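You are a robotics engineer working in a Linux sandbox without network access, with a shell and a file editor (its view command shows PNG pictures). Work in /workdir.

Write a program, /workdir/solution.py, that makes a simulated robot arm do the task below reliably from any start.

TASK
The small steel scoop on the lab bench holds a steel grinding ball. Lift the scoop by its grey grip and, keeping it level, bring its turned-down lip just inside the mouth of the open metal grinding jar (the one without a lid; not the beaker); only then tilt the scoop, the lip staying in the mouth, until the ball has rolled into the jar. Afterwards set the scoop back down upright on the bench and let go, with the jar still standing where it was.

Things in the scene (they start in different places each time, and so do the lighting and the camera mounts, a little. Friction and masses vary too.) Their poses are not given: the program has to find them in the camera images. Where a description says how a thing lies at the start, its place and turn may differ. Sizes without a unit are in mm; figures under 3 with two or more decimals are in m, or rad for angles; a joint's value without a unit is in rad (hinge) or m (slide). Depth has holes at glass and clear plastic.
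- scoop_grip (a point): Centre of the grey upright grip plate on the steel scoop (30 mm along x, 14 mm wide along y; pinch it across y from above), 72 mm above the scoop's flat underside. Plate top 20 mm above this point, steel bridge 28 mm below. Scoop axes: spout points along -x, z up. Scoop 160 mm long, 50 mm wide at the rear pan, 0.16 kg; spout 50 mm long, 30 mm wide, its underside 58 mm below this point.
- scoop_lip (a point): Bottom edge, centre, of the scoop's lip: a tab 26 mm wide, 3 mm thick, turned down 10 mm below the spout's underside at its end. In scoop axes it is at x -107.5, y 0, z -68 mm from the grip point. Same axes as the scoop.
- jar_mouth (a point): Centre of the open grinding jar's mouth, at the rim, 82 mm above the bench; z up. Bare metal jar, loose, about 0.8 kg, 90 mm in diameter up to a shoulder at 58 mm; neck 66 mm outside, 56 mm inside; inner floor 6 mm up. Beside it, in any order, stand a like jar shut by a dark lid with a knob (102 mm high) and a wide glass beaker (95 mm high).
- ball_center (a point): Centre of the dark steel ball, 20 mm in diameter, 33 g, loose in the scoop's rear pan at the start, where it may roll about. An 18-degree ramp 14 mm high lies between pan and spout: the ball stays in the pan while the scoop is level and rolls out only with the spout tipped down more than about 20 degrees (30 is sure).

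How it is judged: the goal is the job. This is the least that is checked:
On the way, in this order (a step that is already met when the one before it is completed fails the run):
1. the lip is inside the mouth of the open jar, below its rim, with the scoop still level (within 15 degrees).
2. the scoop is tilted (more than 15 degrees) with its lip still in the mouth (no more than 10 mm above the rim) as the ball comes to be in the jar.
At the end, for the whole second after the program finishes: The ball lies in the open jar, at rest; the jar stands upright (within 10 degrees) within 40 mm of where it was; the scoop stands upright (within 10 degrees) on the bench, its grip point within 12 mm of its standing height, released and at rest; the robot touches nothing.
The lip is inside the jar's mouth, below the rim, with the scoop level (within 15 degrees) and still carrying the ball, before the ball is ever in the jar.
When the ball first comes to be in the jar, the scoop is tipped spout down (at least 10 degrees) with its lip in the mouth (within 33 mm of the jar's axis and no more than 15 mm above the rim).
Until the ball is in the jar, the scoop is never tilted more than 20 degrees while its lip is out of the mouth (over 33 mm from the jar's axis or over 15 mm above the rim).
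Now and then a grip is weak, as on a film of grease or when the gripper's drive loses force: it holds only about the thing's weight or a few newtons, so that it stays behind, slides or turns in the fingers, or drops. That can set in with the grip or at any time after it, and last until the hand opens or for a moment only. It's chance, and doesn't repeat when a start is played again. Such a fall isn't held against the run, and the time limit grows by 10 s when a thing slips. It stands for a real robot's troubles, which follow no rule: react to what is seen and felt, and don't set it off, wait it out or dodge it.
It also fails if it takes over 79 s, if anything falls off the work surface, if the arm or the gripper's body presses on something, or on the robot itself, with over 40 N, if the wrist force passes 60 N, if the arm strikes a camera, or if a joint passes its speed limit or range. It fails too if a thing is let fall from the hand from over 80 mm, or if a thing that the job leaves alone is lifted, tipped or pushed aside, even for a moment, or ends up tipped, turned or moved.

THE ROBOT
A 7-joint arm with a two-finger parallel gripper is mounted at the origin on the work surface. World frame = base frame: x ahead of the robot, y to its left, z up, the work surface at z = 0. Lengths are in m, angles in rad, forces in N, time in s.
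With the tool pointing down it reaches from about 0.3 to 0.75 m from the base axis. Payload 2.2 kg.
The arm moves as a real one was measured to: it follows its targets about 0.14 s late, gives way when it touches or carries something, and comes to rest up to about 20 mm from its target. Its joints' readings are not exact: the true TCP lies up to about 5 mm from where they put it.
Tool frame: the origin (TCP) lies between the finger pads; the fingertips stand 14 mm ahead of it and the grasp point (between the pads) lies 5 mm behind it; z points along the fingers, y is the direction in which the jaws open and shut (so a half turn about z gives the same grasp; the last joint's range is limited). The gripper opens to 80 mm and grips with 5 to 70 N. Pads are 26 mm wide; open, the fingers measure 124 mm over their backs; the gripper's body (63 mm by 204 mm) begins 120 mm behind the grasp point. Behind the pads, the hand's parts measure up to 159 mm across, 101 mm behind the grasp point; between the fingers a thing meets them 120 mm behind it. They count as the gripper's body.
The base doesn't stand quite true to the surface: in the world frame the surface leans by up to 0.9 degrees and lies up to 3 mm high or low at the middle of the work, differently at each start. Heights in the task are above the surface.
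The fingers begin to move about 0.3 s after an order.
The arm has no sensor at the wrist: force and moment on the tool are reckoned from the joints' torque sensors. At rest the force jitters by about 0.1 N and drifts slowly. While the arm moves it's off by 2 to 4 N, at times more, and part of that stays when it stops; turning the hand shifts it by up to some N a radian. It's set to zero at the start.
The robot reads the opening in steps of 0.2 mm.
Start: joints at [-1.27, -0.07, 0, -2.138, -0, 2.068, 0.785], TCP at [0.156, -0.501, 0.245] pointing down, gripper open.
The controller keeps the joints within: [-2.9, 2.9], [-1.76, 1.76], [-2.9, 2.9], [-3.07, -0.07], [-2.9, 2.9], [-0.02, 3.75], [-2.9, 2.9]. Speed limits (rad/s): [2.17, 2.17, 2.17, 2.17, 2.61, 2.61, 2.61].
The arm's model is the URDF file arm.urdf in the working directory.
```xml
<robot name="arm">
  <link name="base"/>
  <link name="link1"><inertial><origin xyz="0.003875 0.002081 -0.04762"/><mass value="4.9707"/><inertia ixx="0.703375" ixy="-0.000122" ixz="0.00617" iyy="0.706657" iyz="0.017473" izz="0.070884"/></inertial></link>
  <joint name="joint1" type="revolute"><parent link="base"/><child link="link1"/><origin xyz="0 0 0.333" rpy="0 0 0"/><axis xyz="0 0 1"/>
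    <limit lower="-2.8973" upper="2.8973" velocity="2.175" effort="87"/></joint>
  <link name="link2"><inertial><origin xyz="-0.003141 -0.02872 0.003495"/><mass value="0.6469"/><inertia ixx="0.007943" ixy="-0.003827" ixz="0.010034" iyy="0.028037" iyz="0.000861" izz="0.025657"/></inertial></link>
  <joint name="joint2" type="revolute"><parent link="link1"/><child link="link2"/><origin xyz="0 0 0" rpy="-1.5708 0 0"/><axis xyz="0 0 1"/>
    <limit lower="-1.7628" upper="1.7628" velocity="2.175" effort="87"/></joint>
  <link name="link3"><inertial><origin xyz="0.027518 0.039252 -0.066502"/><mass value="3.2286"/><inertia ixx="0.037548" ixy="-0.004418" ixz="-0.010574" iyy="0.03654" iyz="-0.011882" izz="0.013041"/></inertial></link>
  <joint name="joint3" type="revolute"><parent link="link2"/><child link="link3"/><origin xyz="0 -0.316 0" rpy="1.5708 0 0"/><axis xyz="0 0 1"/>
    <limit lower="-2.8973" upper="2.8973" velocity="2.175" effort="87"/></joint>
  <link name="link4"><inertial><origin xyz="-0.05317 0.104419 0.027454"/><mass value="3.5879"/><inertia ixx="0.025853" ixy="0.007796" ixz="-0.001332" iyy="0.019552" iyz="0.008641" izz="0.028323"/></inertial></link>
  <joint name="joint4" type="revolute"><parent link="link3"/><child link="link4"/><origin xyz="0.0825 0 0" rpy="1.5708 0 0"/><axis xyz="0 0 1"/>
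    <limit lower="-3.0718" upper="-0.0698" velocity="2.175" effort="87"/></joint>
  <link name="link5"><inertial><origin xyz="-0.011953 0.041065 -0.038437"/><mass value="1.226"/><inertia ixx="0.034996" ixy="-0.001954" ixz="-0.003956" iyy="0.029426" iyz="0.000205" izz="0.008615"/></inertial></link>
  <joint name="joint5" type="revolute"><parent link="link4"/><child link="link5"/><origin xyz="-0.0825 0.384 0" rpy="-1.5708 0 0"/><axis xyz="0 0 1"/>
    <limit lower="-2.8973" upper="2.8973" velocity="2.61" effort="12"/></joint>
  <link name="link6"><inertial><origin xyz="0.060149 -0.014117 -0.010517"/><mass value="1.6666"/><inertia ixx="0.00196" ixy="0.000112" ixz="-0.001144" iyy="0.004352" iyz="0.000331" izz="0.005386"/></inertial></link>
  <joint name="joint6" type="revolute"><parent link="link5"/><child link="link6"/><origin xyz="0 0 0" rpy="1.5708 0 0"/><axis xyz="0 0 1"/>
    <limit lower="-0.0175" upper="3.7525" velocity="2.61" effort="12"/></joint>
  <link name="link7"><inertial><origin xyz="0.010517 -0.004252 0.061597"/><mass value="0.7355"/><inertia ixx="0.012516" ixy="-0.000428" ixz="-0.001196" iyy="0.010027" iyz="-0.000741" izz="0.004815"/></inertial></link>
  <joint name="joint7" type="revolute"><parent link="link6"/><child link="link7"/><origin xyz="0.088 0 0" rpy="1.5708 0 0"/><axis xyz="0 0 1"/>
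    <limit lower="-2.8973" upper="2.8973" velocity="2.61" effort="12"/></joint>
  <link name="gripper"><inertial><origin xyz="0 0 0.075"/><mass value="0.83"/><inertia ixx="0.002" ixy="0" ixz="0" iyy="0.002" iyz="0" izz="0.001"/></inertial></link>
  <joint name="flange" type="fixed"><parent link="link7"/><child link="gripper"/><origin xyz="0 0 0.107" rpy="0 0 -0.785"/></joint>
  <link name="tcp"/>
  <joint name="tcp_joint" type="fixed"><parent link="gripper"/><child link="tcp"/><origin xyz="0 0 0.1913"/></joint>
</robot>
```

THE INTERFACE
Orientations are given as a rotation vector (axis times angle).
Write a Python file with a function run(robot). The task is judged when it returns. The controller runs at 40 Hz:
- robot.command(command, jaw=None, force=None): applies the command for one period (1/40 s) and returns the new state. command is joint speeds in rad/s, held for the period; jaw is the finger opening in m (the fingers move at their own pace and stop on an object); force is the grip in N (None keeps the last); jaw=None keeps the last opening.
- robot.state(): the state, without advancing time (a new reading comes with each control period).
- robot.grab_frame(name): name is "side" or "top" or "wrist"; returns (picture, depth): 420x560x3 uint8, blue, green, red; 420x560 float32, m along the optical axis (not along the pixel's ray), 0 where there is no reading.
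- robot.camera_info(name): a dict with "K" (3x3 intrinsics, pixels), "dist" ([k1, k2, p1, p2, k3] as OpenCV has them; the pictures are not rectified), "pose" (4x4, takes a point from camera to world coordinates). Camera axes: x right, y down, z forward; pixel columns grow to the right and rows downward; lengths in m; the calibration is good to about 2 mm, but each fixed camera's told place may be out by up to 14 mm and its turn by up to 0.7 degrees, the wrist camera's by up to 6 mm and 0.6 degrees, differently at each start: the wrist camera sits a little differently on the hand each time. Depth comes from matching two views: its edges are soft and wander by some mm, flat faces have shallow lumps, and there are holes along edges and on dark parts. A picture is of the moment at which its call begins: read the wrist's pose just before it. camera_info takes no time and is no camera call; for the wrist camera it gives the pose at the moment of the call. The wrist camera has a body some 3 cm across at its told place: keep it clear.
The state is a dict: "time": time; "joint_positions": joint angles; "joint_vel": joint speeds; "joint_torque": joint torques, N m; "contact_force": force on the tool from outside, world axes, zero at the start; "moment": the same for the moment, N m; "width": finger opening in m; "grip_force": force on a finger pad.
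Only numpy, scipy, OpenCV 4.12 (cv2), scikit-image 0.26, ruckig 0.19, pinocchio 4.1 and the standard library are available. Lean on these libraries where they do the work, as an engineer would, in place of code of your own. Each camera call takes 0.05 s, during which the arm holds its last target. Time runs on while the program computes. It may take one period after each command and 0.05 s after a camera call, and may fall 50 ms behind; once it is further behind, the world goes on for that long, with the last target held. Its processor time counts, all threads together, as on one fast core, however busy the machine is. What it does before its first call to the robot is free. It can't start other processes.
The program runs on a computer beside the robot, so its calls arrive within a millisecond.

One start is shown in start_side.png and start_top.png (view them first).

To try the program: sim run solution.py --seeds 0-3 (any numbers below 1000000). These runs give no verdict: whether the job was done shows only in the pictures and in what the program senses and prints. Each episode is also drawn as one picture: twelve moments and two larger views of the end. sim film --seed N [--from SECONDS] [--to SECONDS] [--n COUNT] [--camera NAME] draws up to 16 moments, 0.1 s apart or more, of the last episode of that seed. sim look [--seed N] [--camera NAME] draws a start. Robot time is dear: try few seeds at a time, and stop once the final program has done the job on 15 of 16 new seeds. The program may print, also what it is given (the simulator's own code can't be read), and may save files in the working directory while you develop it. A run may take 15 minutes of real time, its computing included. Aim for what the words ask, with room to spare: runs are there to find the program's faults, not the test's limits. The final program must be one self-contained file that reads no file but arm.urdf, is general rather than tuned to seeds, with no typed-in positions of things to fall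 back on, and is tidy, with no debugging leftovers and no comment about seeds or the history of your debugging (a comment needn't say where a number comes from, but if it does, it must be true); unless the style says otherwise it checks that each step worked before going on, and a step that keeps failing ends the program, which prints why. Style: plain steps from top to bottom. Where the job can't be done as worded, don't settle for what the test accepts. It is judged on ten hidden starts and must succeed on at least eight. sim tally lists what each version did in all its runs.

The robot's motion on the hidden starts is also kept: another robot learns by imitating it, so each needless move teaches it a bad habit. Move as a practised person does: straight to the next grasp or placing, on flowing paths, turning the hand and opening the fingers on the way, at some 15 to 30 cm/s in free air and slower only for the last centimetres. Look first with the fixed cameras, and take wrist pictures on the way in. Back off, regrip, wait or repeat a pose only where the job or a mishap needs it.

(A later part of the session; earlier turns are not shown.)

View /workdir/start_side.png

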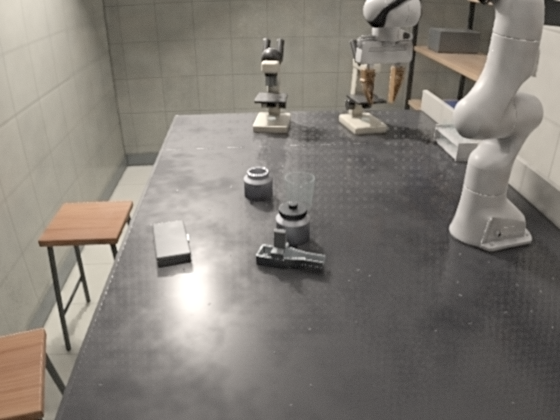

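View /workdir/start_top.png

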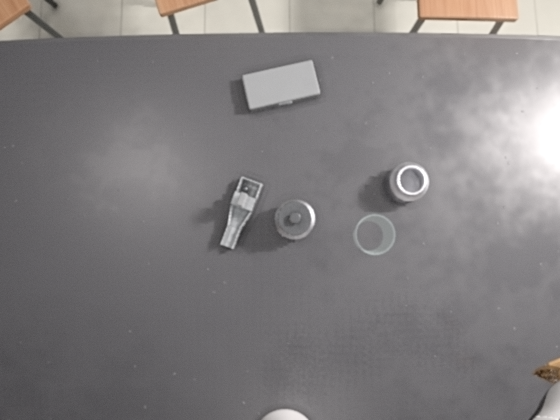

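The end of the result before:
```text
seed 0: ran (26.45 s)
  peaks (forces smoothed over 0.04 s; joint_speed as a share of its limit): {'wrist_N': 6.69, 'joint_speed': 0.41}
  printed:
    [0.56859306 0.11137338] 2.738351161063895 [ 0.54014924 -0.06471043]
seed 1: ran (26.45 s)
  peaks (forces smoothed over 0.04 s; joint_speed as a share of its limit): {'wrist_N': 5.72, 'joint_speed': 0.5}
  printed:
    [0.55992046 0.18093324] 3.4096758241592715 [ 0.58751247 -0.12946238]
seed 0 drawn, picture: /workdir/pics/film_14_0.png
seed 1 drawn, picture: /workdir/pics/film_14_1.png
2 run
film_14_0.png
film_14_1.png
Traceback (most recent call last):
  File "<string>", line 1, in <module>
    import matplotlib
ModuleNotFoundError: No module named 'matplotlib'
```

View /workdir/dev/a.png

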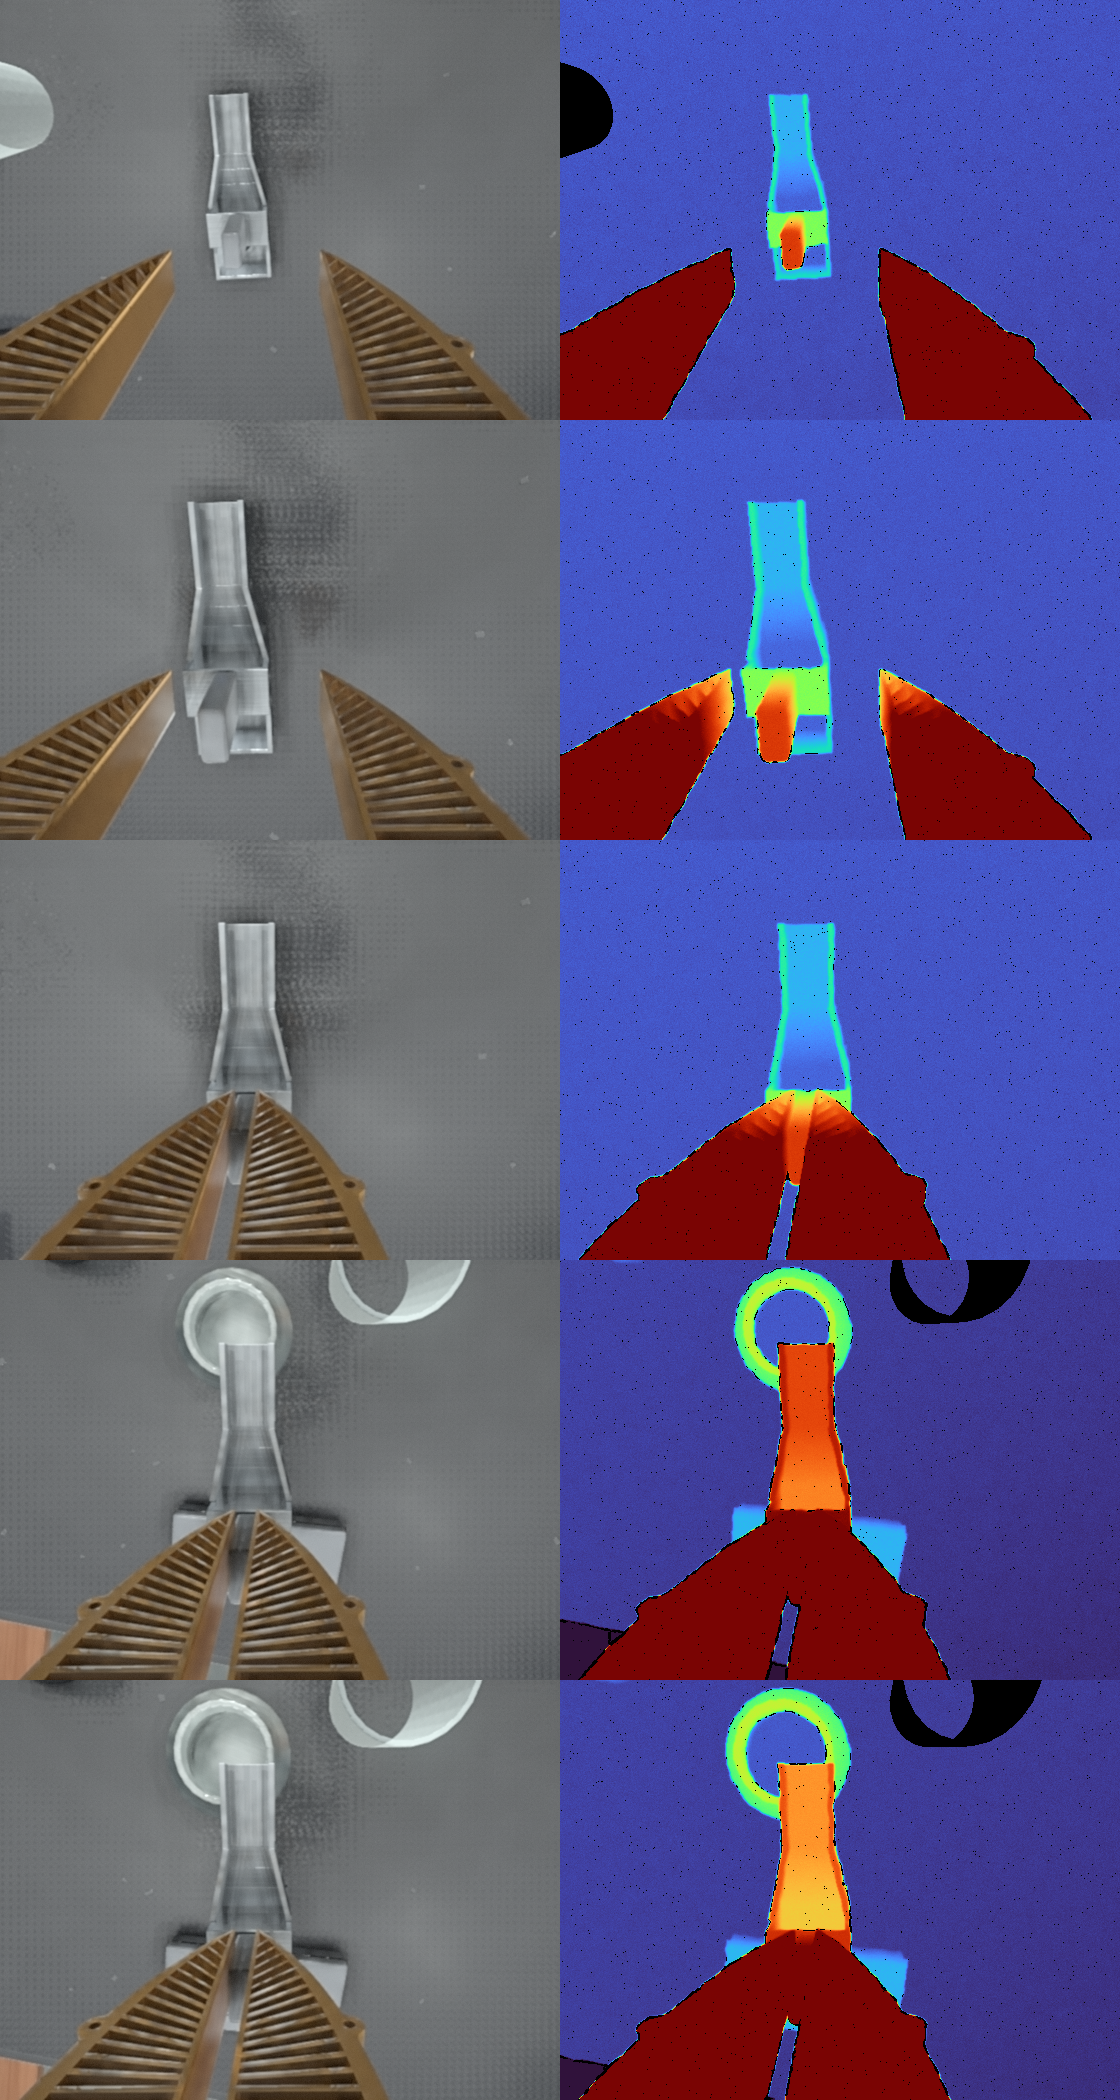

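```bash
cd /workdir; cat > dev/v.py <<'E'
from exp1 import *
np.set_printoptions(precision=1,suppress=True,linewidth=220)
log,pics=pickle.load(open('dev/e0.pkl','rb'))
for i in range(0,len(log),8):
    l=log[i];qr=log[max(i-5,0)]['qref'];A=fk(qr);B=fk(l['joint_positions'])
    print(f"{l['time']:5.2f}",(A[:3,3]*1e3).round(),(B-A)[:3,3]*1e3,(l['joint_positions']-qr)*1e3,l['off']*1e3,l['contact_force'],f"{l['moment'][1]:.2f} {l['width']*1e3:.1f} {l['grip_force']:.1f}")
E
python3 dev/v.py
cat > dev/v2.py <<'E'
from exp1 import *
ims=[]
for e in(0,1):
  log,pics=pickle.load(open(f'dev/e{e}.pkl','rb'))
  for n,s,i,(im,dep) in pics:
    P=cloud(i,dep);ok=dep>0;c,sd=plane(P,ok) if n!='start' else (np.zeros(3),0);T=fk(s['joint_positions']);print(n,c.round(4),round(sd,4),round(c@[*T[:2,3],1],4))
    if n in('near','closed'):
        P[...,2]-=P[...,0]*c[0]+P[...,1]*c[1]+c[2]
        Q=P[ok&(P[...,2]>-.01)&(P[...,2]<.15)];R=T[:2,0]/np.linalg.norm(T[:2,0]);x=-(Q[:,:2]-T[:2,3])@R;y=(Q[:,:2]-T[:2,3])@[R[1],-R[0]]
        k=(abs(y)<.045)
        a=np.zeros((400,800,3),np.uint8);b=np.zeros((400,800,3),np.uint8)
        for g in range(0,800,40):a[:,g]=b[:,g]=50
        for g in range(0,400,40):a[g]=b[g]=50
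        def put(a,u,v,c):
            u=u.round().astype(int);v=v.round().astype(int);m=(u>=0)&(u<799)&(v>=0)&(v<399);a[v[m],u[m]]=c[m];a[v[m]+1,u[m]]=c[m]
        put(a,x[k]*4000+520,200-y[k]*4000,col(Q[k,2][:,None],np.ones((k.sum(),1),bool),0,.05)[:,0])
        put(b,x[k]*4000+520,392-Q[k,2]*4000-32,col(y[k][:,None],np.ones((k.sum(),1),bool),-.04,.04)[:,0])
        ims.append(np.hstack([a,b]))
cv2.imwrite('dev/a.png',np.vstack(ims))
E
python3 dev/v2.py
```

View /workdir/dev/a.png

View /workdir/pics/film_14_0.png

```text
 0.12 [ 156. -501.  244.] [-0. -0.  0.] [-0.   1.  -0.   1.4  0.  -1.7  0. ] [0. 0. 0. 0. 0. 0. 0.] [ 0.1  0.3 -0.1] -0.00 80.5 0.0
 0.33 [ 156. -501.  244.] [-0.1 -0.1  0. ] [-0.1  1.2 -0.1  1.7  0.  -1.7  0.5] [0. 0. 0. 0. 0. 0. 0.] [-0.   0.1 -0. ] 0.00 80.5 0.0
 0.53 [ 157. -499.  244.] [-0.4 -1.5 -0.5] [-2.3  6.6  0.8  7.  -0.1 -3.3  7.5] [0. 0. 0. 0. 0. 0. 0.] [-0.2  0.   0.6] 0.03 80.5 0.0
 0.72 [ 162. -490.  243.] [ 0.2 -4.5 -3.3] [-3.9 24.8  1.7 22.1 -0.5 -8.4 10.5] [0. 0. 0. 0. 0. 0. 0.] [-0.5 -0.  -1.1] 0.04 80.5 0.0
 0.93 [ 172. -474.  241.] [ 1.1 -7.7 -6.3] [ -4.8  46.8   2.3  41.2  -1.6 -17.2  14.2] [0. 0. 0. 0. 0. 0. 0.] [ 0.3  1.7 -0.4] 0.02 80.5 0.0
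 1.12 [ 187. -447.  239.] [ 2.  -9.7 -5.8] [ -5.9  56.5   3.5  52.   -3.7 -22.7  19.5] [0. 0. 0. 0. 0. 0. 0.] [ 3.1  1.9 -0.2] -0.05 80.5 0.0
 1.32 [ 209. -412.  235.] [  2.6 -10.3  -4.5] [ -7.3  59.8   5.3  56.   -7.1 -25.   26.3] [0. 0. 0. 0. 0. 0. 0.] [2.5 2.2 0.1] -0.04 80.5 0.0
 1.52 [ 235. -366.  230.] [  2.8 -10.3  -3.8] [ -9.1  61.4   7.3  56.  -11.9 -24.8  33.5] [0. 0. 0. 0. 0. 0. 0.] [ 3.2  4.7 -0.2] -0.03 80.5 0.0
 1.73 [ 267. -314.  224.] [  2.7 -10.   -3.3] [-11.1  60.3   9.1  52.4 -17.5 -22.6  40.5] [0. 0. 0. 0. 0. 0. 0.] [ 2.7  6.5 -0.1] -0.05 80.5 0.0
 1.93 [ 302. -255.  218.] [ 2.5 -8.7 -2.9] [-13.1  53.5  10.2  44.5 -18.3 -19.   44.8] [0. 0. 0. 0. 0. 0. 0.] [2.  9.7 0.5] -0.07 80.5 0.0
 2.12 [ 339. -192.  211.] [ 1.6 -7.3 -2.4] [-14.1  40.2   9.8  32.6 -18.4 -14.8  47.3] [0. 0. 0. 0. 0. 0. 0.] [-1.4  9.7 -0. ] 0.06 80.5 0.0
 2.33 [ 377. -128.  204.] [-2.3 -5.8  1.3] [-13.9   4.9   8.5  10.  -18.3 -13.6  48.7] [0. 0. 0. 0. 0. 0. 0.] [-2.8 10.3 -0. ] 0.07 80.5 0.0
 2.52 [414. -66. 197.] [-10.   -4.2   3. ] [-12.2 -39.6   7.5 -29.  -13.9  -3.6  48. ] [0. 0. 0. 0. 0. 0. 0.] [-5.7 10.2 -0.3] 0.20 80.5 0.0
 2.73 [449.  -7. 191.] [-13.5  -4.    3.9] [-13.3 -55.9   9.2 -47.1  -5.6   2.5  44.8] [0. 0. 0. 0. 0. 0. 0.] [-8.3  8.2 -1. ] 0.21 80.5 0.0
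 2.92 [480.  46. 185.] [-13.5  -3.4   3.4] [-15.9 -51.7  12.3 -48.7   3.6   5.6  40.2] [0. 0. 0. 0. 0. 0. 0.] [-8.1  7.2 -0.3] 0.14 80.5 0.0
 3.12 [507.  91. 180.] [-12.7  -2.    1.8] [-18.  -42.6  15.7 -46.7  11.7   9.1  35.4] [0. 0. 0. 0. 0. 0. 0.] [-8.   6.  -0.4] 0.10 80.5 0.0
 3.33 [528. 127. 176.] [-10.6   0.1   0.2] [-20.4 -34.5  19.8 -45.4  17.6  19.   30.3] [0. 0. 0. 0. 0. 0. 0.] [-8.4  4.7  0.1] 0.13 80.5 0.0
 3.52 [544. 153. 173.] [-7.8  1.6 -1.3] [-20.8 -27.5  20.5 -43.9  20.9  30.   24.4] [0. 0. 0. 0. 0. 0. 0.] [-5.9  3.8 -0.3] 0.03 80.5 0.0
 3.73 [553. 170. 171.] [-6.2  2.1 -2.3] [-20.4 -21.2  19.7 -38.9  21.3  30.8  18.7] [0. 0. 0. 0. 0. 0. 0.] [-7.3  3.5 -0.9] 0.03 80.5 0.0
 3.92 [558. 178. 170.] [-4.8  2.2 -2.5] [-20.  -16.1  19.3 -32.4  19.8  28.3  13.7] [0. 0. 0. 0. 0. 0. 0.] [-6.5  2.2  1.3] 0.18 80.5 0.0
 4.12 [560. 181. 170.] [-3.6  2.  -2.4] [-19.9 -12.8  18.9 -27.6  17.5  26.    9.4] [0. 0. 0. 0. 0. 0. 0.] [-7.7  2.3 -1.3] 0.01 80.5 0.0
 4.33 [560. 181. 170.] [-3.1  1.6 -2.1] [-20.  -12.3  18.6 -26.   15.8  24.9   6.5] [0. 0. 0. 0. 0. 0. 0.] [-8.3  2.5 -1. ] 0.06 80.5 0.0
 4.53 [560. 181. 170.] [-3.1  1.3 -2.1] [-20.  -12.3  18.4 -25.9  14.8  24.7   6.1] [0. 0. 0. 0. 0. 0. 0.] [-8.4  2.3 -1.5] 0.02 80.5 0.0
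 4.72 [560. 181. 170.] [-3.1  1.3 -2.1] [-19.8 -12.3  18.3 -25.9  14.3  24.7   6.3] [0. 0. 0. 0. 0. 0. 0.] [-8.6  2.2 -1.4] 0.04 80.5 0.0
 4.92 [560. 181. 170.] [-3.   1.2 -2.1] [-19.7 -12.3  18.3 -25.9  14.   24.7   6.4] [0. 0. 0. 0. 0. 0. 0.] [-8.6  2.2 -1.1] 0.05 80.5 0.0
 5.17 [560. 181. 170.] [-3.   1.2 -2.1] [-19.6 -12.3  18.1 -25.9  13.8  24.7   6.5] [ 1.   0.6 -0.9  1.3 -0.7 -1.2 -0.3] [-8.6  2.2 -0.9] 0.08 80.5 0.0
 5.38 [560. 181. 170.] [-3.1  1.1 -1.5] [-16.5 -12.1  15.  -23.5  13.7  20.6   4. ] [  8.5   5.5  -7.8  11.4  -6.2 -10.7  -2.6] [-8.4  2.3 -0.3] 0.12 80.5 0.0
 5.58 [560. 181. 163.] [-3.7  0.8  1.3] [ -9.6 -12.4   8.7 -14.4  12.3   4.4   1.1] [ 13.9  10.4 -12.7  19.5 -11.6 -16.8  -3.6] [-7.7  1.6  1.1] 0.15 80.5 0.0
 5.78 [560. 181. 148.] [-4.6 -0.1  3.3] [ -4.7  -8.6   4.4  -0.2   7.6 -19.7   0.5] [ 16.7  15.  -15.3  22.8 -15.7 -13.6  -3.9] [-7.4  1.7  0.8] 0.13 80.5 0.0
 5.97 [560. 181. 132.] [-0.9  0.5  1.1] [ -2.2   4.3   2.1  12.3   4.  -19.4  -0. ] [ 18.1  16.4 -16.7  20.5 -18.1  -5.2  -4. ] [-9.3  1.8  0.2] 0.14 80.5 0.0
 6.17 [560. 181. 125.] [ 1.6  0.8 -2.8] [ -1.1  15.6   1.   17.4   1.8 -11.9  -0.4] [ 18.8  12.4 -17.3  14.5 -19.2   1.2  -4. ] [-8.5  2.  -0.5] 0.10 80.5 0.0
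 6.38 [560. 181. 125.] [ 2.8  1.1 -2.9] [-0.5 16.7  0.5 17.7  1.1 -7.4 -0.5] [ 19.1   5.8 -17.6   7.4 -19.8   5.1  -3.8] [-9.3  2.3 -0.3] 0.08 80.5 0.0
 6.58 [560. 181. 125.] [ 3.4  1.3 -2.7] [-0.2 16.7  0.3 17.7  0.7 -5.2 -0.5] [ 19.2  -0.9 -17.8   0.4 -20.1   7.6  -3.6] [-8.   2.8 -0.2] 0.06 80.5 0.0
 6.78 [560. 181. 125.] [ 3.7  1.3 -2.7] [-0.1 16.7  0.2 17.7  0.4 -4.1 -0.5] [ 19.3  -7.6 -17.9  -6.7 -20.3   9.5  -3.4] [-7.7  2.5  0.3] 0.13 80.5 0.0
 6.97 [560. 181. 125.] [ 3.9  1.3 -2.6] [-0.1 16.7  0.1 17.7  0.3 -3.6 -0.5] [ 19.3 -14.3 -17.9 -13.8 -20.5  11.   -3.2] [-7.5  2.8  0.2] 0.11 80.5 0.0
 7.17 [560. 181. 125.] [ 3.8  1.2 -2.6] [-0.1 16.1  0.  16.6  0.2 -2.9 -0.5] [ 19.4 -20.9 -17.9 -20.7 -20.6  12.4  -3. ] [-7.4  2.6  0. ] 0.10 80.5 0.0
 7.38 [560. 181. 125.] [ 2.6  0.9 -2. ] [-0.  11.6  0.  11.7  0.1 -1.9 -0.5] [ 19.4 -26.7 -17.9 -26.6 -20.6  13.4  -2.8] [-7.5  1.7  0.8] 0.17 80.5 0.0
 7.58 [560. 181. 125.] [ 1.3  0.4 -0.8] [-0.   5.5  0.   5.9  0.1 -1.3 -0.5] [ 19.4 -30.2 -17.9 -30.3 -20.7  14.   -2.6] [-8.2  2.1  0.7] 0.18 80.5 0.0
 7.83 [560. 181. 125.] [ 0.3  0.1 -0.1] [-0.   1.1  0.   1.3  0.1 -0.4 -0.5] [ 19.4 -31.4 -17.9 -31.6 -20.7  14.4  -2.4] [-6.8  2.2  1. ] 0.16 80.5 0.0
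 8.03 [560. 181. 122.] [-0.3 -0.1  1.2] [-0.  -3.6 -0.  -2.1  0.1 -0.2 -0.5] [ 19.4 -31.4 -17.9 -31.7 -20.8  14.4  -2.2] [-6.2  1.4  0.9] 0.13 80.5 0.0
 8.22 [560. 181. 109.] [-3.2 -1.   7.1] [ -0.  -23.2  -0.  -14.5   0.1  -3.9  -0.5] [ 19.4 -26.9 -17.9 -29.  -20.9  15.1  -2. ] [-7.2  2.9  0.4] 0.09 80.5 0.0
 8.43 [560. 181.  91.] [-5.4 -1.6  9.1] [  0.2 -33.1  -0.  -24.    0.1  -3.7  -0.5] [ 19.4 -15.  -17.9 -21.1 -20.9  16.8  -1.8] [-8.6  1.6 -0.4] 0.13 80.5 0.0
 8.62 [560. 181.  78.] [-4.9 -1.5  2.5] [  0.3 -18.1  -0.1 -20.8  -0.1   4.1  -0.5] [ 19.3  -3.9 -17.9 -12.  -20.9  17.2  -1.6] [-7.6  2.9  0.8] 0.21 80.5 0.0
 8.82 [560. 181.  75.] [-5.1 -1.6 -3.8] [  0.3  -5.4  -0.2 -19.8  -0.3  12.7  -0.5] [ 19.2   0.6 -17.9  -3.9 -20.8  13.8  -1.3] [-7.9  2.3  0.3] 0.17 80.5 0.0
 9.03 [560. 181.  75.] [-3.1 -1.  -2.3] [  0.3  -5.1  -0.2 -15.9  -0.3  13.   -0.5] [ 19.1   2.7 -17.8   3.6 -20.7   8.6  -1.1] [-7.4  1.3 -0.8] 0.05 80.5 0.0
 9.22 [560. 181.  75.] [-0.6 -0.2 -0.3] [  0.3  -5.1  -0.2 -10.9  -0.3  13.   -0.5] [ 18.9   4.7 -17.7   9.  -20.5   3.5  -0.9] [-7.   1.8  0.7] 0.16 80.5 0.0
 9.43 [560. 181.  75.] [0.3 0.1 0.4] [ 0.3 -5.1 -0.2 -9.1 -0.3 13.  -0.5] [ 18.8   6.7 -17.7  12.9 -20.4  -1.7  -0.7] [-8.   2.2 -0.2] 0.12 80.5 0.0
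 9.62 [560. 181.  75.] [0.6 0.2 0.6] [ 0.3 -5.1 -0.2 -8.6 -0.3 13.  -0.5] [ 18.7   8.7 -17.6  16.5 -20.3  -6.9  -0.5] [-7.5  2.2  0.5] 0.16 80.5 0.0
 9.88 [560. 181.  75.] [0.9 0.3 0.6] [ 0.3 -4.2 -0.2 -7.6 -0.3 12.9 -0.5] [ 18.6  10.7 -17.5  19.8 -20.1 -12.1  -0.3] [-8.2  2.3  0.5] 0.17 80.5 0.0
10.07 [560. 181.  75.] [0.7 0.2 0.2] [ 0.3 -2.6 -0.2 -5.4 -0.3  9.6 -0.5] [ 18.5  12.1 -17.4  22.5 -20.  -16.8  -0.1] [-7.8  1.7  0.2] 0.15 79.8 0.0
10.28 [560. 181.  75.] [0.5 0.1 0. ] [ 0.3 -1.2 -0.3 -2.8 -0.3  5.6 -0.5] [ 18.4  12.9 -17.3  24.2 -19.9 -19.9   0.1] [-7.3  1.5 -0. ] 0.13 62.3 0.0
10.47 [560. 181.  75.] [0.4 0.1 0. ] [ 0.3 -0.4 -0.3 -1.2 -0.3  2.9 -0.5] [ 18.3  13.2 -17.2  25.  -19.7 -21.6   0.3] [-7.   1.8  0.4] 0.14 42.3 0.0
10.68 [560. 181.  75.] [ 0.5 -1.   0.1] [ 0.3 -0.3 -1.7 -0.5 -0.8  1.2 -0.5] [ 18.2  13.3 -16.9  25.3 -19.5 -22.4   0.5] [-6.8  1.4 -0.1] 0.04 22.3 0.2
10.88 [560. 181.  75.] [ 0.5 -0.8  0.1] [ 0.7 -0.2 -1.9 -0.2 -0.8  0.8 -0.5] [ 18.   13.4 -16.1  25.4 -19.1 -22.8   0.7] [-6.3  1.9  0.1] 0.06 11.8 40.0
11.07 [560. 181.  75.] [ 0.5 -0.8  0.1] [ 0.7 -0.1 -1.9 -0.  -0.8  0.7 -0.5] [ 17.7  13.5 -15.4  25.5 -18.8 -23.1   0.9] [-6.2  1.7  0.1] 0.05 11.8 40.0
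11.28 [560. 181.  75.] [ 0.5 -0.8  0.1] [ 0.7 -0.  -1.9  0.1 -0.8  0.5 -0.5] [ 17.5  13.5 -14.6  25.5 -18.5 -23.4   1.1] [-6.4  1.7  0.1] 0.02 11.8 40.0
11.53 [560. 181.  75.] [ 0.5 -0.8  0.1] [ 0.7 -0.  -1.9  0.2 -0.8  0.4 -0.5] [ 17.2  13.5 -13.8  25.4 -18.1 -23.6   1.3] [-6.1  1.8 -0.3] -0.01 11.8 40.0
11.72 [560. 181.  79.] [-0.3 -0.4 -3.4] [ 1.8  7.3 -1.9  1.7 -0.8  1.8 -0.5] [ 16.8  12.9 -13.1  25.2 -17.8 -23.8   1.5] [-6.8  1.6 -3.3] 0.03 11.8 40.0
11.93 [560. 181.  99.] [  1.8   0.9 -14.5] [ 2.7 37.3 -1.9 16.2 -0.8  8.7 -0.5] [ 15.9   5.1 -12.3  22.5 -17.4 -25.6   1.7] [-6.8  1.3 -4. ] 0.02 11.8 40.0
12.12 [560. 181. 133.] [  5.4   2.  -14.5] [ 2.7 44.5 -1.9 26.2 -0.8  7.  -0.5] [ 14.8 -12.6 -11.6  13.6 -17.1 -29.3   1.9] [-6.8  2.2 -3.7] -0.02 11.8 40.0
12.32 [560. 181. 166.] [ 3.5  1.4 -2.3] [ 2.7 15.6 -1.9 16.3 -0.8 -3.6 -0.5] [ 13.7 -26.  -10.8   4.3 -16.8 -30.3   2.1] [-7.   1.2 -2.1] 0.03 11.8 40.0
12.53 [560. 181. 186.] [-1.1 -0.1  6. ] [  2.7 -12.4  -1.9  -1.3  -0.8  -7.7  -0.5] [ 12.6 -26.7 -10.1   1.  -16.4 -27.8   2.3] [-7.6  2.3 -0.5] 0.23 11.8 40.0
12.72 [560. 181. 190.] [-2.6 -0.5  5.9] [  2.7 -15.9  -1.9  -6.2  -0.8  -7.1  -0.5] [ 11.5 -20.6  -9.3   2.8 -16.1 -24.9   2.5] [-8.   3.  -1.8] 0.22 11.8 40.0
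12.93 [560. 181. 190.] [-2.8 -0.6  5.5] [  2.7 -15.4  -1.9  -6.2  -0.8  -7.6  -0.5] [ 10.5 -14.3  -8.6   5.3 -15.8 -21.9   2.7] [-7.9  2.7 -1.9] 0.16 11.8 40.0
13.12 [560. 181. 190.] [-3.2 -0.8  3.6] [  2.7 -12.   -1.9  -6.2  -0.8  -7.6  -0.5] [  9.4  -8.6  -7.8   7.8 -15.4 -18.8   2.9] [-7.4  1.9 -1.9] 0.14 11.8 40.0
13.32 [560. 181. 190.] [-3.8 -0.9  1.3] [ 2.7 -8.1 -1.9 -6.2 -0.8 -7.6 -0.5] [  8.3  -4.5  -7.   10.2 -15.1 -15.8   3.1] [-6.7  2.6 -1.8] 0.15 11.8 40.0
13.53 [560. 181. 190.] [-4.  -1.   0.2] [ 2.7 -6.3 -1.9 -6.2 -0.8 -7.6 -0.5] [  7.2  -1.7  -6.3  12.7 -14.7 -12.7   3.3] [-6.5  2.6 -1.1] 0.19 11.8 40.0
13.78 [560. 181. 190.] [-4.  -1.   0.1] [ 2.7 -6.1 -1.9 -6.2 -0.8 -7.6 -0.5] [  6.2   0.7  -5.5  15.2 -14.4  -9.6   3.5] [-6.6  2.7 -1.4] 0.16 11.8 40.0
13.97 [561. 179. 190.] [-4.7  0.1  0. ] [ 5.5 -6.9 -2.4 -7.5 -1.2 -7.2  4.2] [  4.8   3.2  -4.8  17.8 -14.   -6.6   3.4] [-7.2  3.1 -1.5] 0.21 11.8 40.0
14.18 [568. 165. 190.] [-5.2  2.3  0.4] [10.7 -8.8 -3.4 -9.8 -2.8 -4.3 14.2] [  1.5   6.3  -3.6  21.2 -13.3  -4.2  -0.6] [-7.4  3.6 -2.4] 0.16 11.8 40.0
14.38 [583. 135. 190.] [-3.5  0.9  0.7] [  8.6 -10.5  -3.7 -12.9  -5.8   3.3  11.8] [ -2.6  10.2  -2.1  25.6 -11.7  -3.6  -6.1] [-8.3  2.7 -3.4] 0.09 11.8 40.0
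14.57 [605.  92. 190.] [-0.7 -2.3  0.3] [  3.7 -12.2  -3.7 -19.4 -10.1  18.7   7.3] [-5.2 14.7 -0.6 31.7 -8.7 -7.3 -9.9] [-7.1  2.8 -2.2] 0.16 11.8 40.0
14.78 [630.  41. 190.] [-0.9 -4.6 -0.7] [  0.4 -13.8  -2.5 -25.3 -14.7  25.3   5.7] [ -6.   19.8   0.7  40.7  -3.8 -16.7 -12.5] [-7.2  2.6 -2.9] 0.13 11.8 40.0
14.97 [656. -10. 190.] [-2.8 -5.7 -0.9] [ -0.  -14.   -2.7 -25.6 -17.8  19.6   5.2] [ -5.9  25.5   1.6  51.1   2.7 -25.9 -14.7] [-6.1  1.7 -3.1] 0.02 11.8 40.0
15.18 [678. -53. 190.] [-3.1 -6.8 -1.6] [  3.9  -9.5  -8.6 -19.8 -16.4  13.2   2.8] [ -6.5  30.5   3.5  60.5   9.8 -32.6 -16.5] [-5.9  1.8 -2.8] 0.01 11.8 40.0
15.38 [693. -82. 190.] [-1.3 -5.8 -2.9] [  6.    0.9 -11.5  -6.2  -9.1   6.5  -0.3] [ -8.7  32.7   7.9  66.3  15.1 -36.8 -16.9] [-7.1  1.  -2.1] 0.10 11.8 40.0
15.57 [700. -96. 190.] [ 2.1 -3.1 -3.4] [ 2.9 13.4 -5.7 12.9 -4.2 -1.1 -0.2] [-10.6  30.1  11.6  65.6  17.8 -38.1 -16.8] [-7.8  1.2 -3.3] -0.01 11.8 40.0
15.78 [701. -98. 190.] [ 4.6 -0.7 -2.2] [ 1.8 19.6 -1.9 26.2 -0.1 -7.5 -0.6] [-11.4  23.2  13.1  57.6  18.8 -36.4 -16.7] [-8.1  2.4 -3.3] 0.05 11.8 40.0
15.97 [701. -98. 190.] [ 5.1  1.5 -1.4] [ 3.3 19.6 -1.1 28.1  2.4 -9.  -2. ] [-12.4  15.4  13.6  46.6  18.3 -33.  -16.2] [-9.1  2.  -2.9] 0.12 11.8 40.0
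16.18 [701. -98. 190.] [ 5.1  1.2 -1.4] [ 2.4 19.6 -1.1 28.1  3.8 -9.  -2.7] [-13.7   7.5  14.1  35.3  17.1 -29.4 -15.3] [-9.   1.3 -2.4] 0.15 11.8 40.0
16.38 [701. -98. 190.] [ 5.   0.3 -1.4] [ 0.6 19.6 -0.8 28.1  4.5 -9.  -3.1] [-14.3  -0.3  14.5  24.1  15.4 -25.8 -14.1] [-8.7  1.3 -2. ] 0.15 11.8 40.0
16.57 [701. -98. 190.] [ 5.   0.1 -1.4] [ 0.  19.6 -0.6 28.1  4.9 -9.  -3.3] [-14.4  -8.2  14.8  12.8  13.6 -22.2 -12.8] [-8.5  1.6 -2.2] 0.16 11.8 40.0
16.82 [701. -98. 190.] [ 5.   0.3 -1.4] [ 0.2 19.6 -0.6 28.1  5.1 -9.  -3.5] [-14.4 -16.   15.    1.6  11.5 -18.6 -11.5] [-9.1  1.3 -2. ] 0.20 11.8 40.0
17.02 [701. -98. 189.] [ 4.5  0.3 -0.8] [  0.2  18.5  -0.7  28.3   5.3 -11.5  -3.5] [-14.5 -23.8  15.3  -9.7   9.5 -14.8 -10.1] [-8.7  1.1 -1.4] 0.19 11.8 40.0
17.23 [701. -98. 184.] [0.9 0.7 0.5] [  0.1  13.3  -0.7  25.2   5.3 -22.4  -3.6] [-14.6 -30.4  15.6 -20.6   7.3  -8.5  -8.6] [-7.6  3.6 -2.1] 0.13 11.8 40.0
17.43 [701. -98. 176.] [-1.   1.   0.9] [  0.1   7.4  -0.7  17.    5.4 -21.5  -3.6] [-14.6 -34.7  15.9 -29.5   5.2   1.   -7.2] [-7.   1.8 -2.1] 0.12 11.8 40.0
17.62 [701. -98. 171.] [-1.4  1.1 -0.2] [  0.1   3.2  -0.7   6.7   5.4 -11.9  -3.6] [-14.6 -36.8  16.1 -34.4   3.    7.9  -5.8] [-7.7  2.7 -2.4] 0.10 11.8 40.0
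17.82 [701. -98. 170.] [-1.  1. -1.] [ 0.1  2.2 -0.6  2.   5.4 -5.1 -3.6] [-14.7 -37.8  16.4 -36.    0.9  11.3  -4.3] [-7.4  3.7 -1.9] 0.17 11.8 40.0
18.02 [701. -98. 170.] [-0.4  0.9 -0.3] [ 0.1  1.  -0.7  1.2  5.4 -2.8 -3.6] [-14.7 -38.5  16.6 -36.6  -1.3  12.9  -2.9] [-8.1  3.  -2.1] 0.15 11.8 40.0
18.23 [701. -98. 170.] [-0.2  0.9  0.3] [ 0.1 -0.4 -0.7  0.4  5.4 -1.9 -3.6] [-14.8 -38.6  16.9 -37.   -3.4  13.8  -1.5] [-7.9  1.6 -1.6] 0.19 11.8 40.0
18.43 [701. -98. 170.] [-0.2  0.9  0.3] [ 0.1 -0.7 -0.7 -0.3  5.4 -0.9 -3.6] [-14.8 -38.4  17.2 -37.   -5.6  14.4  -0. ] [-8.   1.8 -1.5] 0.19 11.8 40.0
18.62 [701. -98. 170.] [-0.2  0.9  0.1] [ 0.1 -0.7 -0.7 -0.8  5.4 -0.3 -3.6] [-14.8 -38.1  17.4 -36.8  -7.8  14.7   1.4] [-8.   1.5 -1.9] 0.18 11.8 40.0
18.88 [701. -98. 170.] [-0.1  0.9  0.1] [ 0.1 -0.7 -0.7 -0.8  5.4 -0.1 -3.6] [-14.9 -37.8  17.7 -36.5  -9.9  14.7   2.9] [-7.9  1.4 -1.9] 0.17 11.8 40.0
19.07 [701. -98. 173.] [ 0.2  0.8 -1.2] [ 0.  -0.5 -0.7 -4.5  5.4  6.  -3.6] [-14.9 -37.6  18.  -35.8 -12.1  14.2   4.3] [-7.5  0.6 -2.9] 0.12 11.8 40.0
19.27 [701. -98. 183.] [ 1.8  0.6 -3.3] [  0.   -3.9  -0.7 -17.6   5.4  26.   -3.6] [-14.9 -37.   18.3 -31.9 -14.3   8.5   5.7] [-5.8  1.3 -3.8] -0.03 11.8 40.0
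19.48 [701. -98. 190.] [-0.2  0.9 -1.2] [  0.  -13.4  -0.7 -27.5   5.4  26.9  -3.6] [-14.9 -33.9  18.5 -22.8 -16.4  -2.9   7.2] [-7.   0.9 -2.5] 0.12 11.8 40.0
19.68 [701. -98. 190.] [-2.1  1.2  0.8] [ -0.3 -16.8  -0.3 -26.7   5.5  17.9  -4.1] [-14.9 -27.4  18.8 -11.6 -18.6 -12.    8.6] [-8.3  1.4 -2. ] 0.19 11.8 40.0
19.88 [697. -91. 190.] [ 1.2 -0.9  0.5] [ -8.3  -0.5   5.3  -0.5   6.4   4.7 -13.1] [-13.8 -22.7  18.2  -4.1 -20.9 -17.2  11.4] [-6.9 -0.  -3.3] 0.04 11.8 40.0
20.07 [686. -69. 190.] [ 6.6 -4.  -0.5] [-20.7  29.8  14.2  46.7   6.3 -22.3 -17.6] [ -7.9 -28.   14.2 -12.6 -23.6 -14.9  17.9] [-7.1 -0.4 -2.7] 0.02 11.8 40.0
20.27 [668. -33. 190.] [ 8.5 -1.5 -0.6] [-15.4  40.5  12.7  63.6   3.9 -36.3 -11.1] [ -0.1 -42.7   8.6 -35.6 -25.7  -2.3  24.1] [-6.1  1.2 -1.7] 0.02 11.8 40.0
20.48 [643.  15. 190.] [6.3 3.4 0.1] [ -4.3  28.8   8.8  45.6   1.7 -28.   -2.8] [  4.1 -57.4   4.2 -58.8 -26.9  11.1  27. ] [-6.2  1.2 -2.2] 0.02 11.8 40.0
20.68 [617.  67. 190.] [-0.7  4.  -0.1] [  0.4   7.1   5.8  12.1   0.5 -14.7   0.2] [  4.7 -65.2   1.2 -71.3 -27.3  20.   27.4] [-7.9  1.7 -1.5] 0.19 11.8 40.0
20.88 [593. 115. 190.] [-6.7  1.  -0.8] [  0.3 -11.6   3.5 -16.7   0.   -2.4  -0.4] [  4.5 -64.5  -0.7 -70.7 -27.4  23.6  27.4] [-7.5  1.1 -3.3] 0.09 11.8 40.0
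21.07 [575. 152. 190.] [-8.7 -1.4 -1.3] [ -2.  -20.1   3.9 -30.   -1.4   5.4  -0.5] [  4.7 -58.   -1.9 -61.1 -27.2  23.1  27.6] [-7.2  0.8 -1.9] 0.20 11.8 40.0
21.27 [564. 174. 190.] [-7.7 -1.2 -1.3] [ -8.8 -19.   11.7 -28.9  -3.6   7.9   1.4] [  6.5 -49.9  -4.6 -49.  -26.3  20.3  27.5] [-8.   3.6 -2.6] 0.11 11.8 40.0
21.48 [560. 181. 190.] [-5.7 -1.9 -1.1] [-11.2 -15.6  12.9 -24.3  -6.2   8.5   2.3] [ 10.8 -43.1 -10.  -38.4 -24.4  17.1  26.7] [-7.8  2.3 -1.5] 0.21 11.8 40.0
21.68 [560. 181. 190.] [-4.3 -4.7 -0.7] [ -9.2 -15.7   6.3 -23.7  -8.2   9.1   3.1] [ 14.9 -36.9 -14.  -28.8 -21.5  13.5  25.7] [-7.8  1.3 -1.8] 0.18 11.8 40.0
21.88 [560. 181. 183.] [-3.3 -5.1  5. ] [ -6.2 -22.7   2.7 -18.4  -9.3   0.7   3.9] [ 18.1 -29.8 -15.8 -20.1 -18.   11.1  24.3] [-7.1  2.2 -1.2] 0.17 11.8 40.0
22.07 [560. 181. 166.] [-3.1 -3.5  9.7] [ -2.5 -29.4   1.6 -15.9  -9.8  -5.    4.2] [ 19.9 -19.1 -16.7 -13.3 -14.2  12.1  22.7] [-6.2  2.3 -1.1] 0.15 11.8 40.0
22.27 [560. 181. 140.] [-2.3 -2.4  5.9] [ -0.7 -19.9   0.9 -12.8 -10.1  -1.9   4.4] [ 20.5  -8.5 -17.2  -7.3 -10.2  13.8  20.9] [-6.5  1.4 -0.6] 0.24 11.8 40.0
22.48 [560. 181. 112.] [-1. -2.  0.] [ -0.5  -4.3   0.5  -6.3 -10.3   2.1   4.6] [ 20.7  -3.3 -17.5  -3.3  -6.1  13.7  19.1] [-5.9  2.7 -2.5] 0.10 11.8 40.0
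22.68 [560. 181.  89.] [ 0.1 -1.7 -2.9] [ -0.7   5.6   0.5   0.4 -10.5   2.6   4.7] [ 21.   -3.6 -17.7  -2.   -2.   12.7  17.3] [-7.4  2.8 -2.7] 0.12 11.8 40.0
22.88 [560. 181.  77.] [ 1.4 -1.3 -2. ] [ -0.8   6.8   0.2   4.5 -10.4   1.    4.7] [ 21.3  -6.5 -17.8  -3.    2.2  11.9  15.4] [-6.5  2.7  0.9] 0.17 11.8 40.0
23.07 [560. 181.  75.] [ 1.9 -1.1  0.3] [ -0.6   2.9   0.2   5.2 -10.5  -1.7   4.8] [ 21.6  -8.2 -17.9  -5.    6.4  12.1  13.5] [-7.2  3.6 -0.6] 0.22 11.8 40.0
23.27 [560. 181.  75.] [ 1.9 -0.9  0.3] [ -0.4   2.9   0.3   5.2 -10.6  -1.7   4.8] [ 21.8  -9.3 -18.   -7.   10.6  12.8  11.6] [-7.   3.  -0.6] 0.20 11.8 40.0
23.48 [560. 181.  75.] [ 1.8 -0.8  0.2] [-0.4  2.9  0.2  5.1 -9.5 -1.6  4.8] [ 21.9 -10.4 -18.1  -9.1  14.8  13.5   9.6] [-6.8  3.2 -0.2] 0.21 11.8 40.0
23.68 [560. 181.  75.] [ 1.7 -0.6  0.2] [-0.4  2.9  0.2  4.9 -6.6 -1.4  4.8] [ 22.1 -11.6 -18.2 -11.1  18.1  14.1   7.7] [-6.8  2.9 -0.2] 0.16 11.8 40.0
23.88 [560. 181.  75.] [ 1.6 -0.3  0.1] [-0.4  2.9  0.1  4.7 -4.4 -1.1  4.8] [ 22.3 -12.7 -18.2 -13.   20.3  14.6   5.8] [-6.4  2.5 -0. ] 0.15 11.8 40.0
24.12 [560. 181.  75.] [ 1.6 -0.1  0.1] [-0.3  2.9 -0.1  4.6 -3.1 -0.9  4.8] [ 22.4 -13.9 -18.2 -14.9  21.7  15.    3.8] [-6.5  2.1 -0. ] 0.12 11.8 40.0
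24.32 [560. 181.  75.] [ 1.6 -0.   0.1] [-0.2  2.9 -0.1  4.5 -2.5 -0.6  4.8] [ 22.5 -15.  -18.2 -16.7  22.9  15.4   1.9] [-6.4  2.9 -0.2] 0.05 12.8 14.6
24.52 [560. 181.  75.] [1.4 0.9 0.1] [ 1.   2.9 -0.1  4.3 -0.8  0.3  4.8] [ 22.4 -16.1 -18.2 -18.4  23.5  15.4  -0. ] [-6.8  2.8 -0.3] 0.08 30.1 0.0
24.73 [560. 181.  75.] [ 1.1  1.2 -0.1] [ 1.6  2.9 -0.1  3.8 -0.5  0.3  4.8] [ 21.9 -17.3 -18.1 -20.1  23.7  15.2  -2. ] [-6.8  2.8  0.3] 0.11 48.2 0.0
24.93 [560. 181.  75.] [ 0.7  1.  -0.4] [ 1.6  2.9 -0.2  3.1 -0.5  0.3  4.8] [ 21.3 -18.4 -18.  -21.5  23.9  15.1  -3.9] [-6.8  2.4  0. ] 0.10 49.9 0.0
start [0. 0. 0.] 0 0.0
above [-0.0037 -0.0034  0.0033] 0.0008 0.0006
near [-0.0038 -0.0032  0.0036] 0.0008 0.0009
at [-0.0036 -0.0032  0.0038] 0.0008 0.0012
closed [-0.0039 -0.0031  0.0039] 0.0007 0.0011
lifted [-0.0036 -0.0032  0.0032] 0.0008 0.0006
overjar [-0.0044 -0.0067  0.0021] 0.0008 -0.0004
overjar2 [-0.0043 -0.0067  0.0022] 0.0008 -0.0002
down [-0.0038 -0.003   0.0038] 0.0007 0.0012
open [-0.0036 -0.0031  0.0037] 0.0007 0.0012
start [0. 0. 0.] 0 0.0
above [ 0.0035 -0.0012  0.0056] 0.0008 0.0074
near [ 0.0035 -0.001   0.0055] 0.0008 0.0074
at [ 0.0036 -0.0011  0.0055] 0.0008 0.0075
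closed [ 0.0036 -0.0011  0.0055] 0.0007 0.0074
lifted [ 0.0036 -0.001   0.0054] 0.0008 0.0074
overjar [ 0.0026 -0.0035  0.0039] 0.0008 0.006
overjar2 [ 0.0026 -0.0035  0.0039] 0.0008 0.0059
down [ 0.0036 -0.0011  0.0055] 0.0007 0.0075
open [ 0.0037 -0.0013  0.0055] 0.0008 0.0075
```

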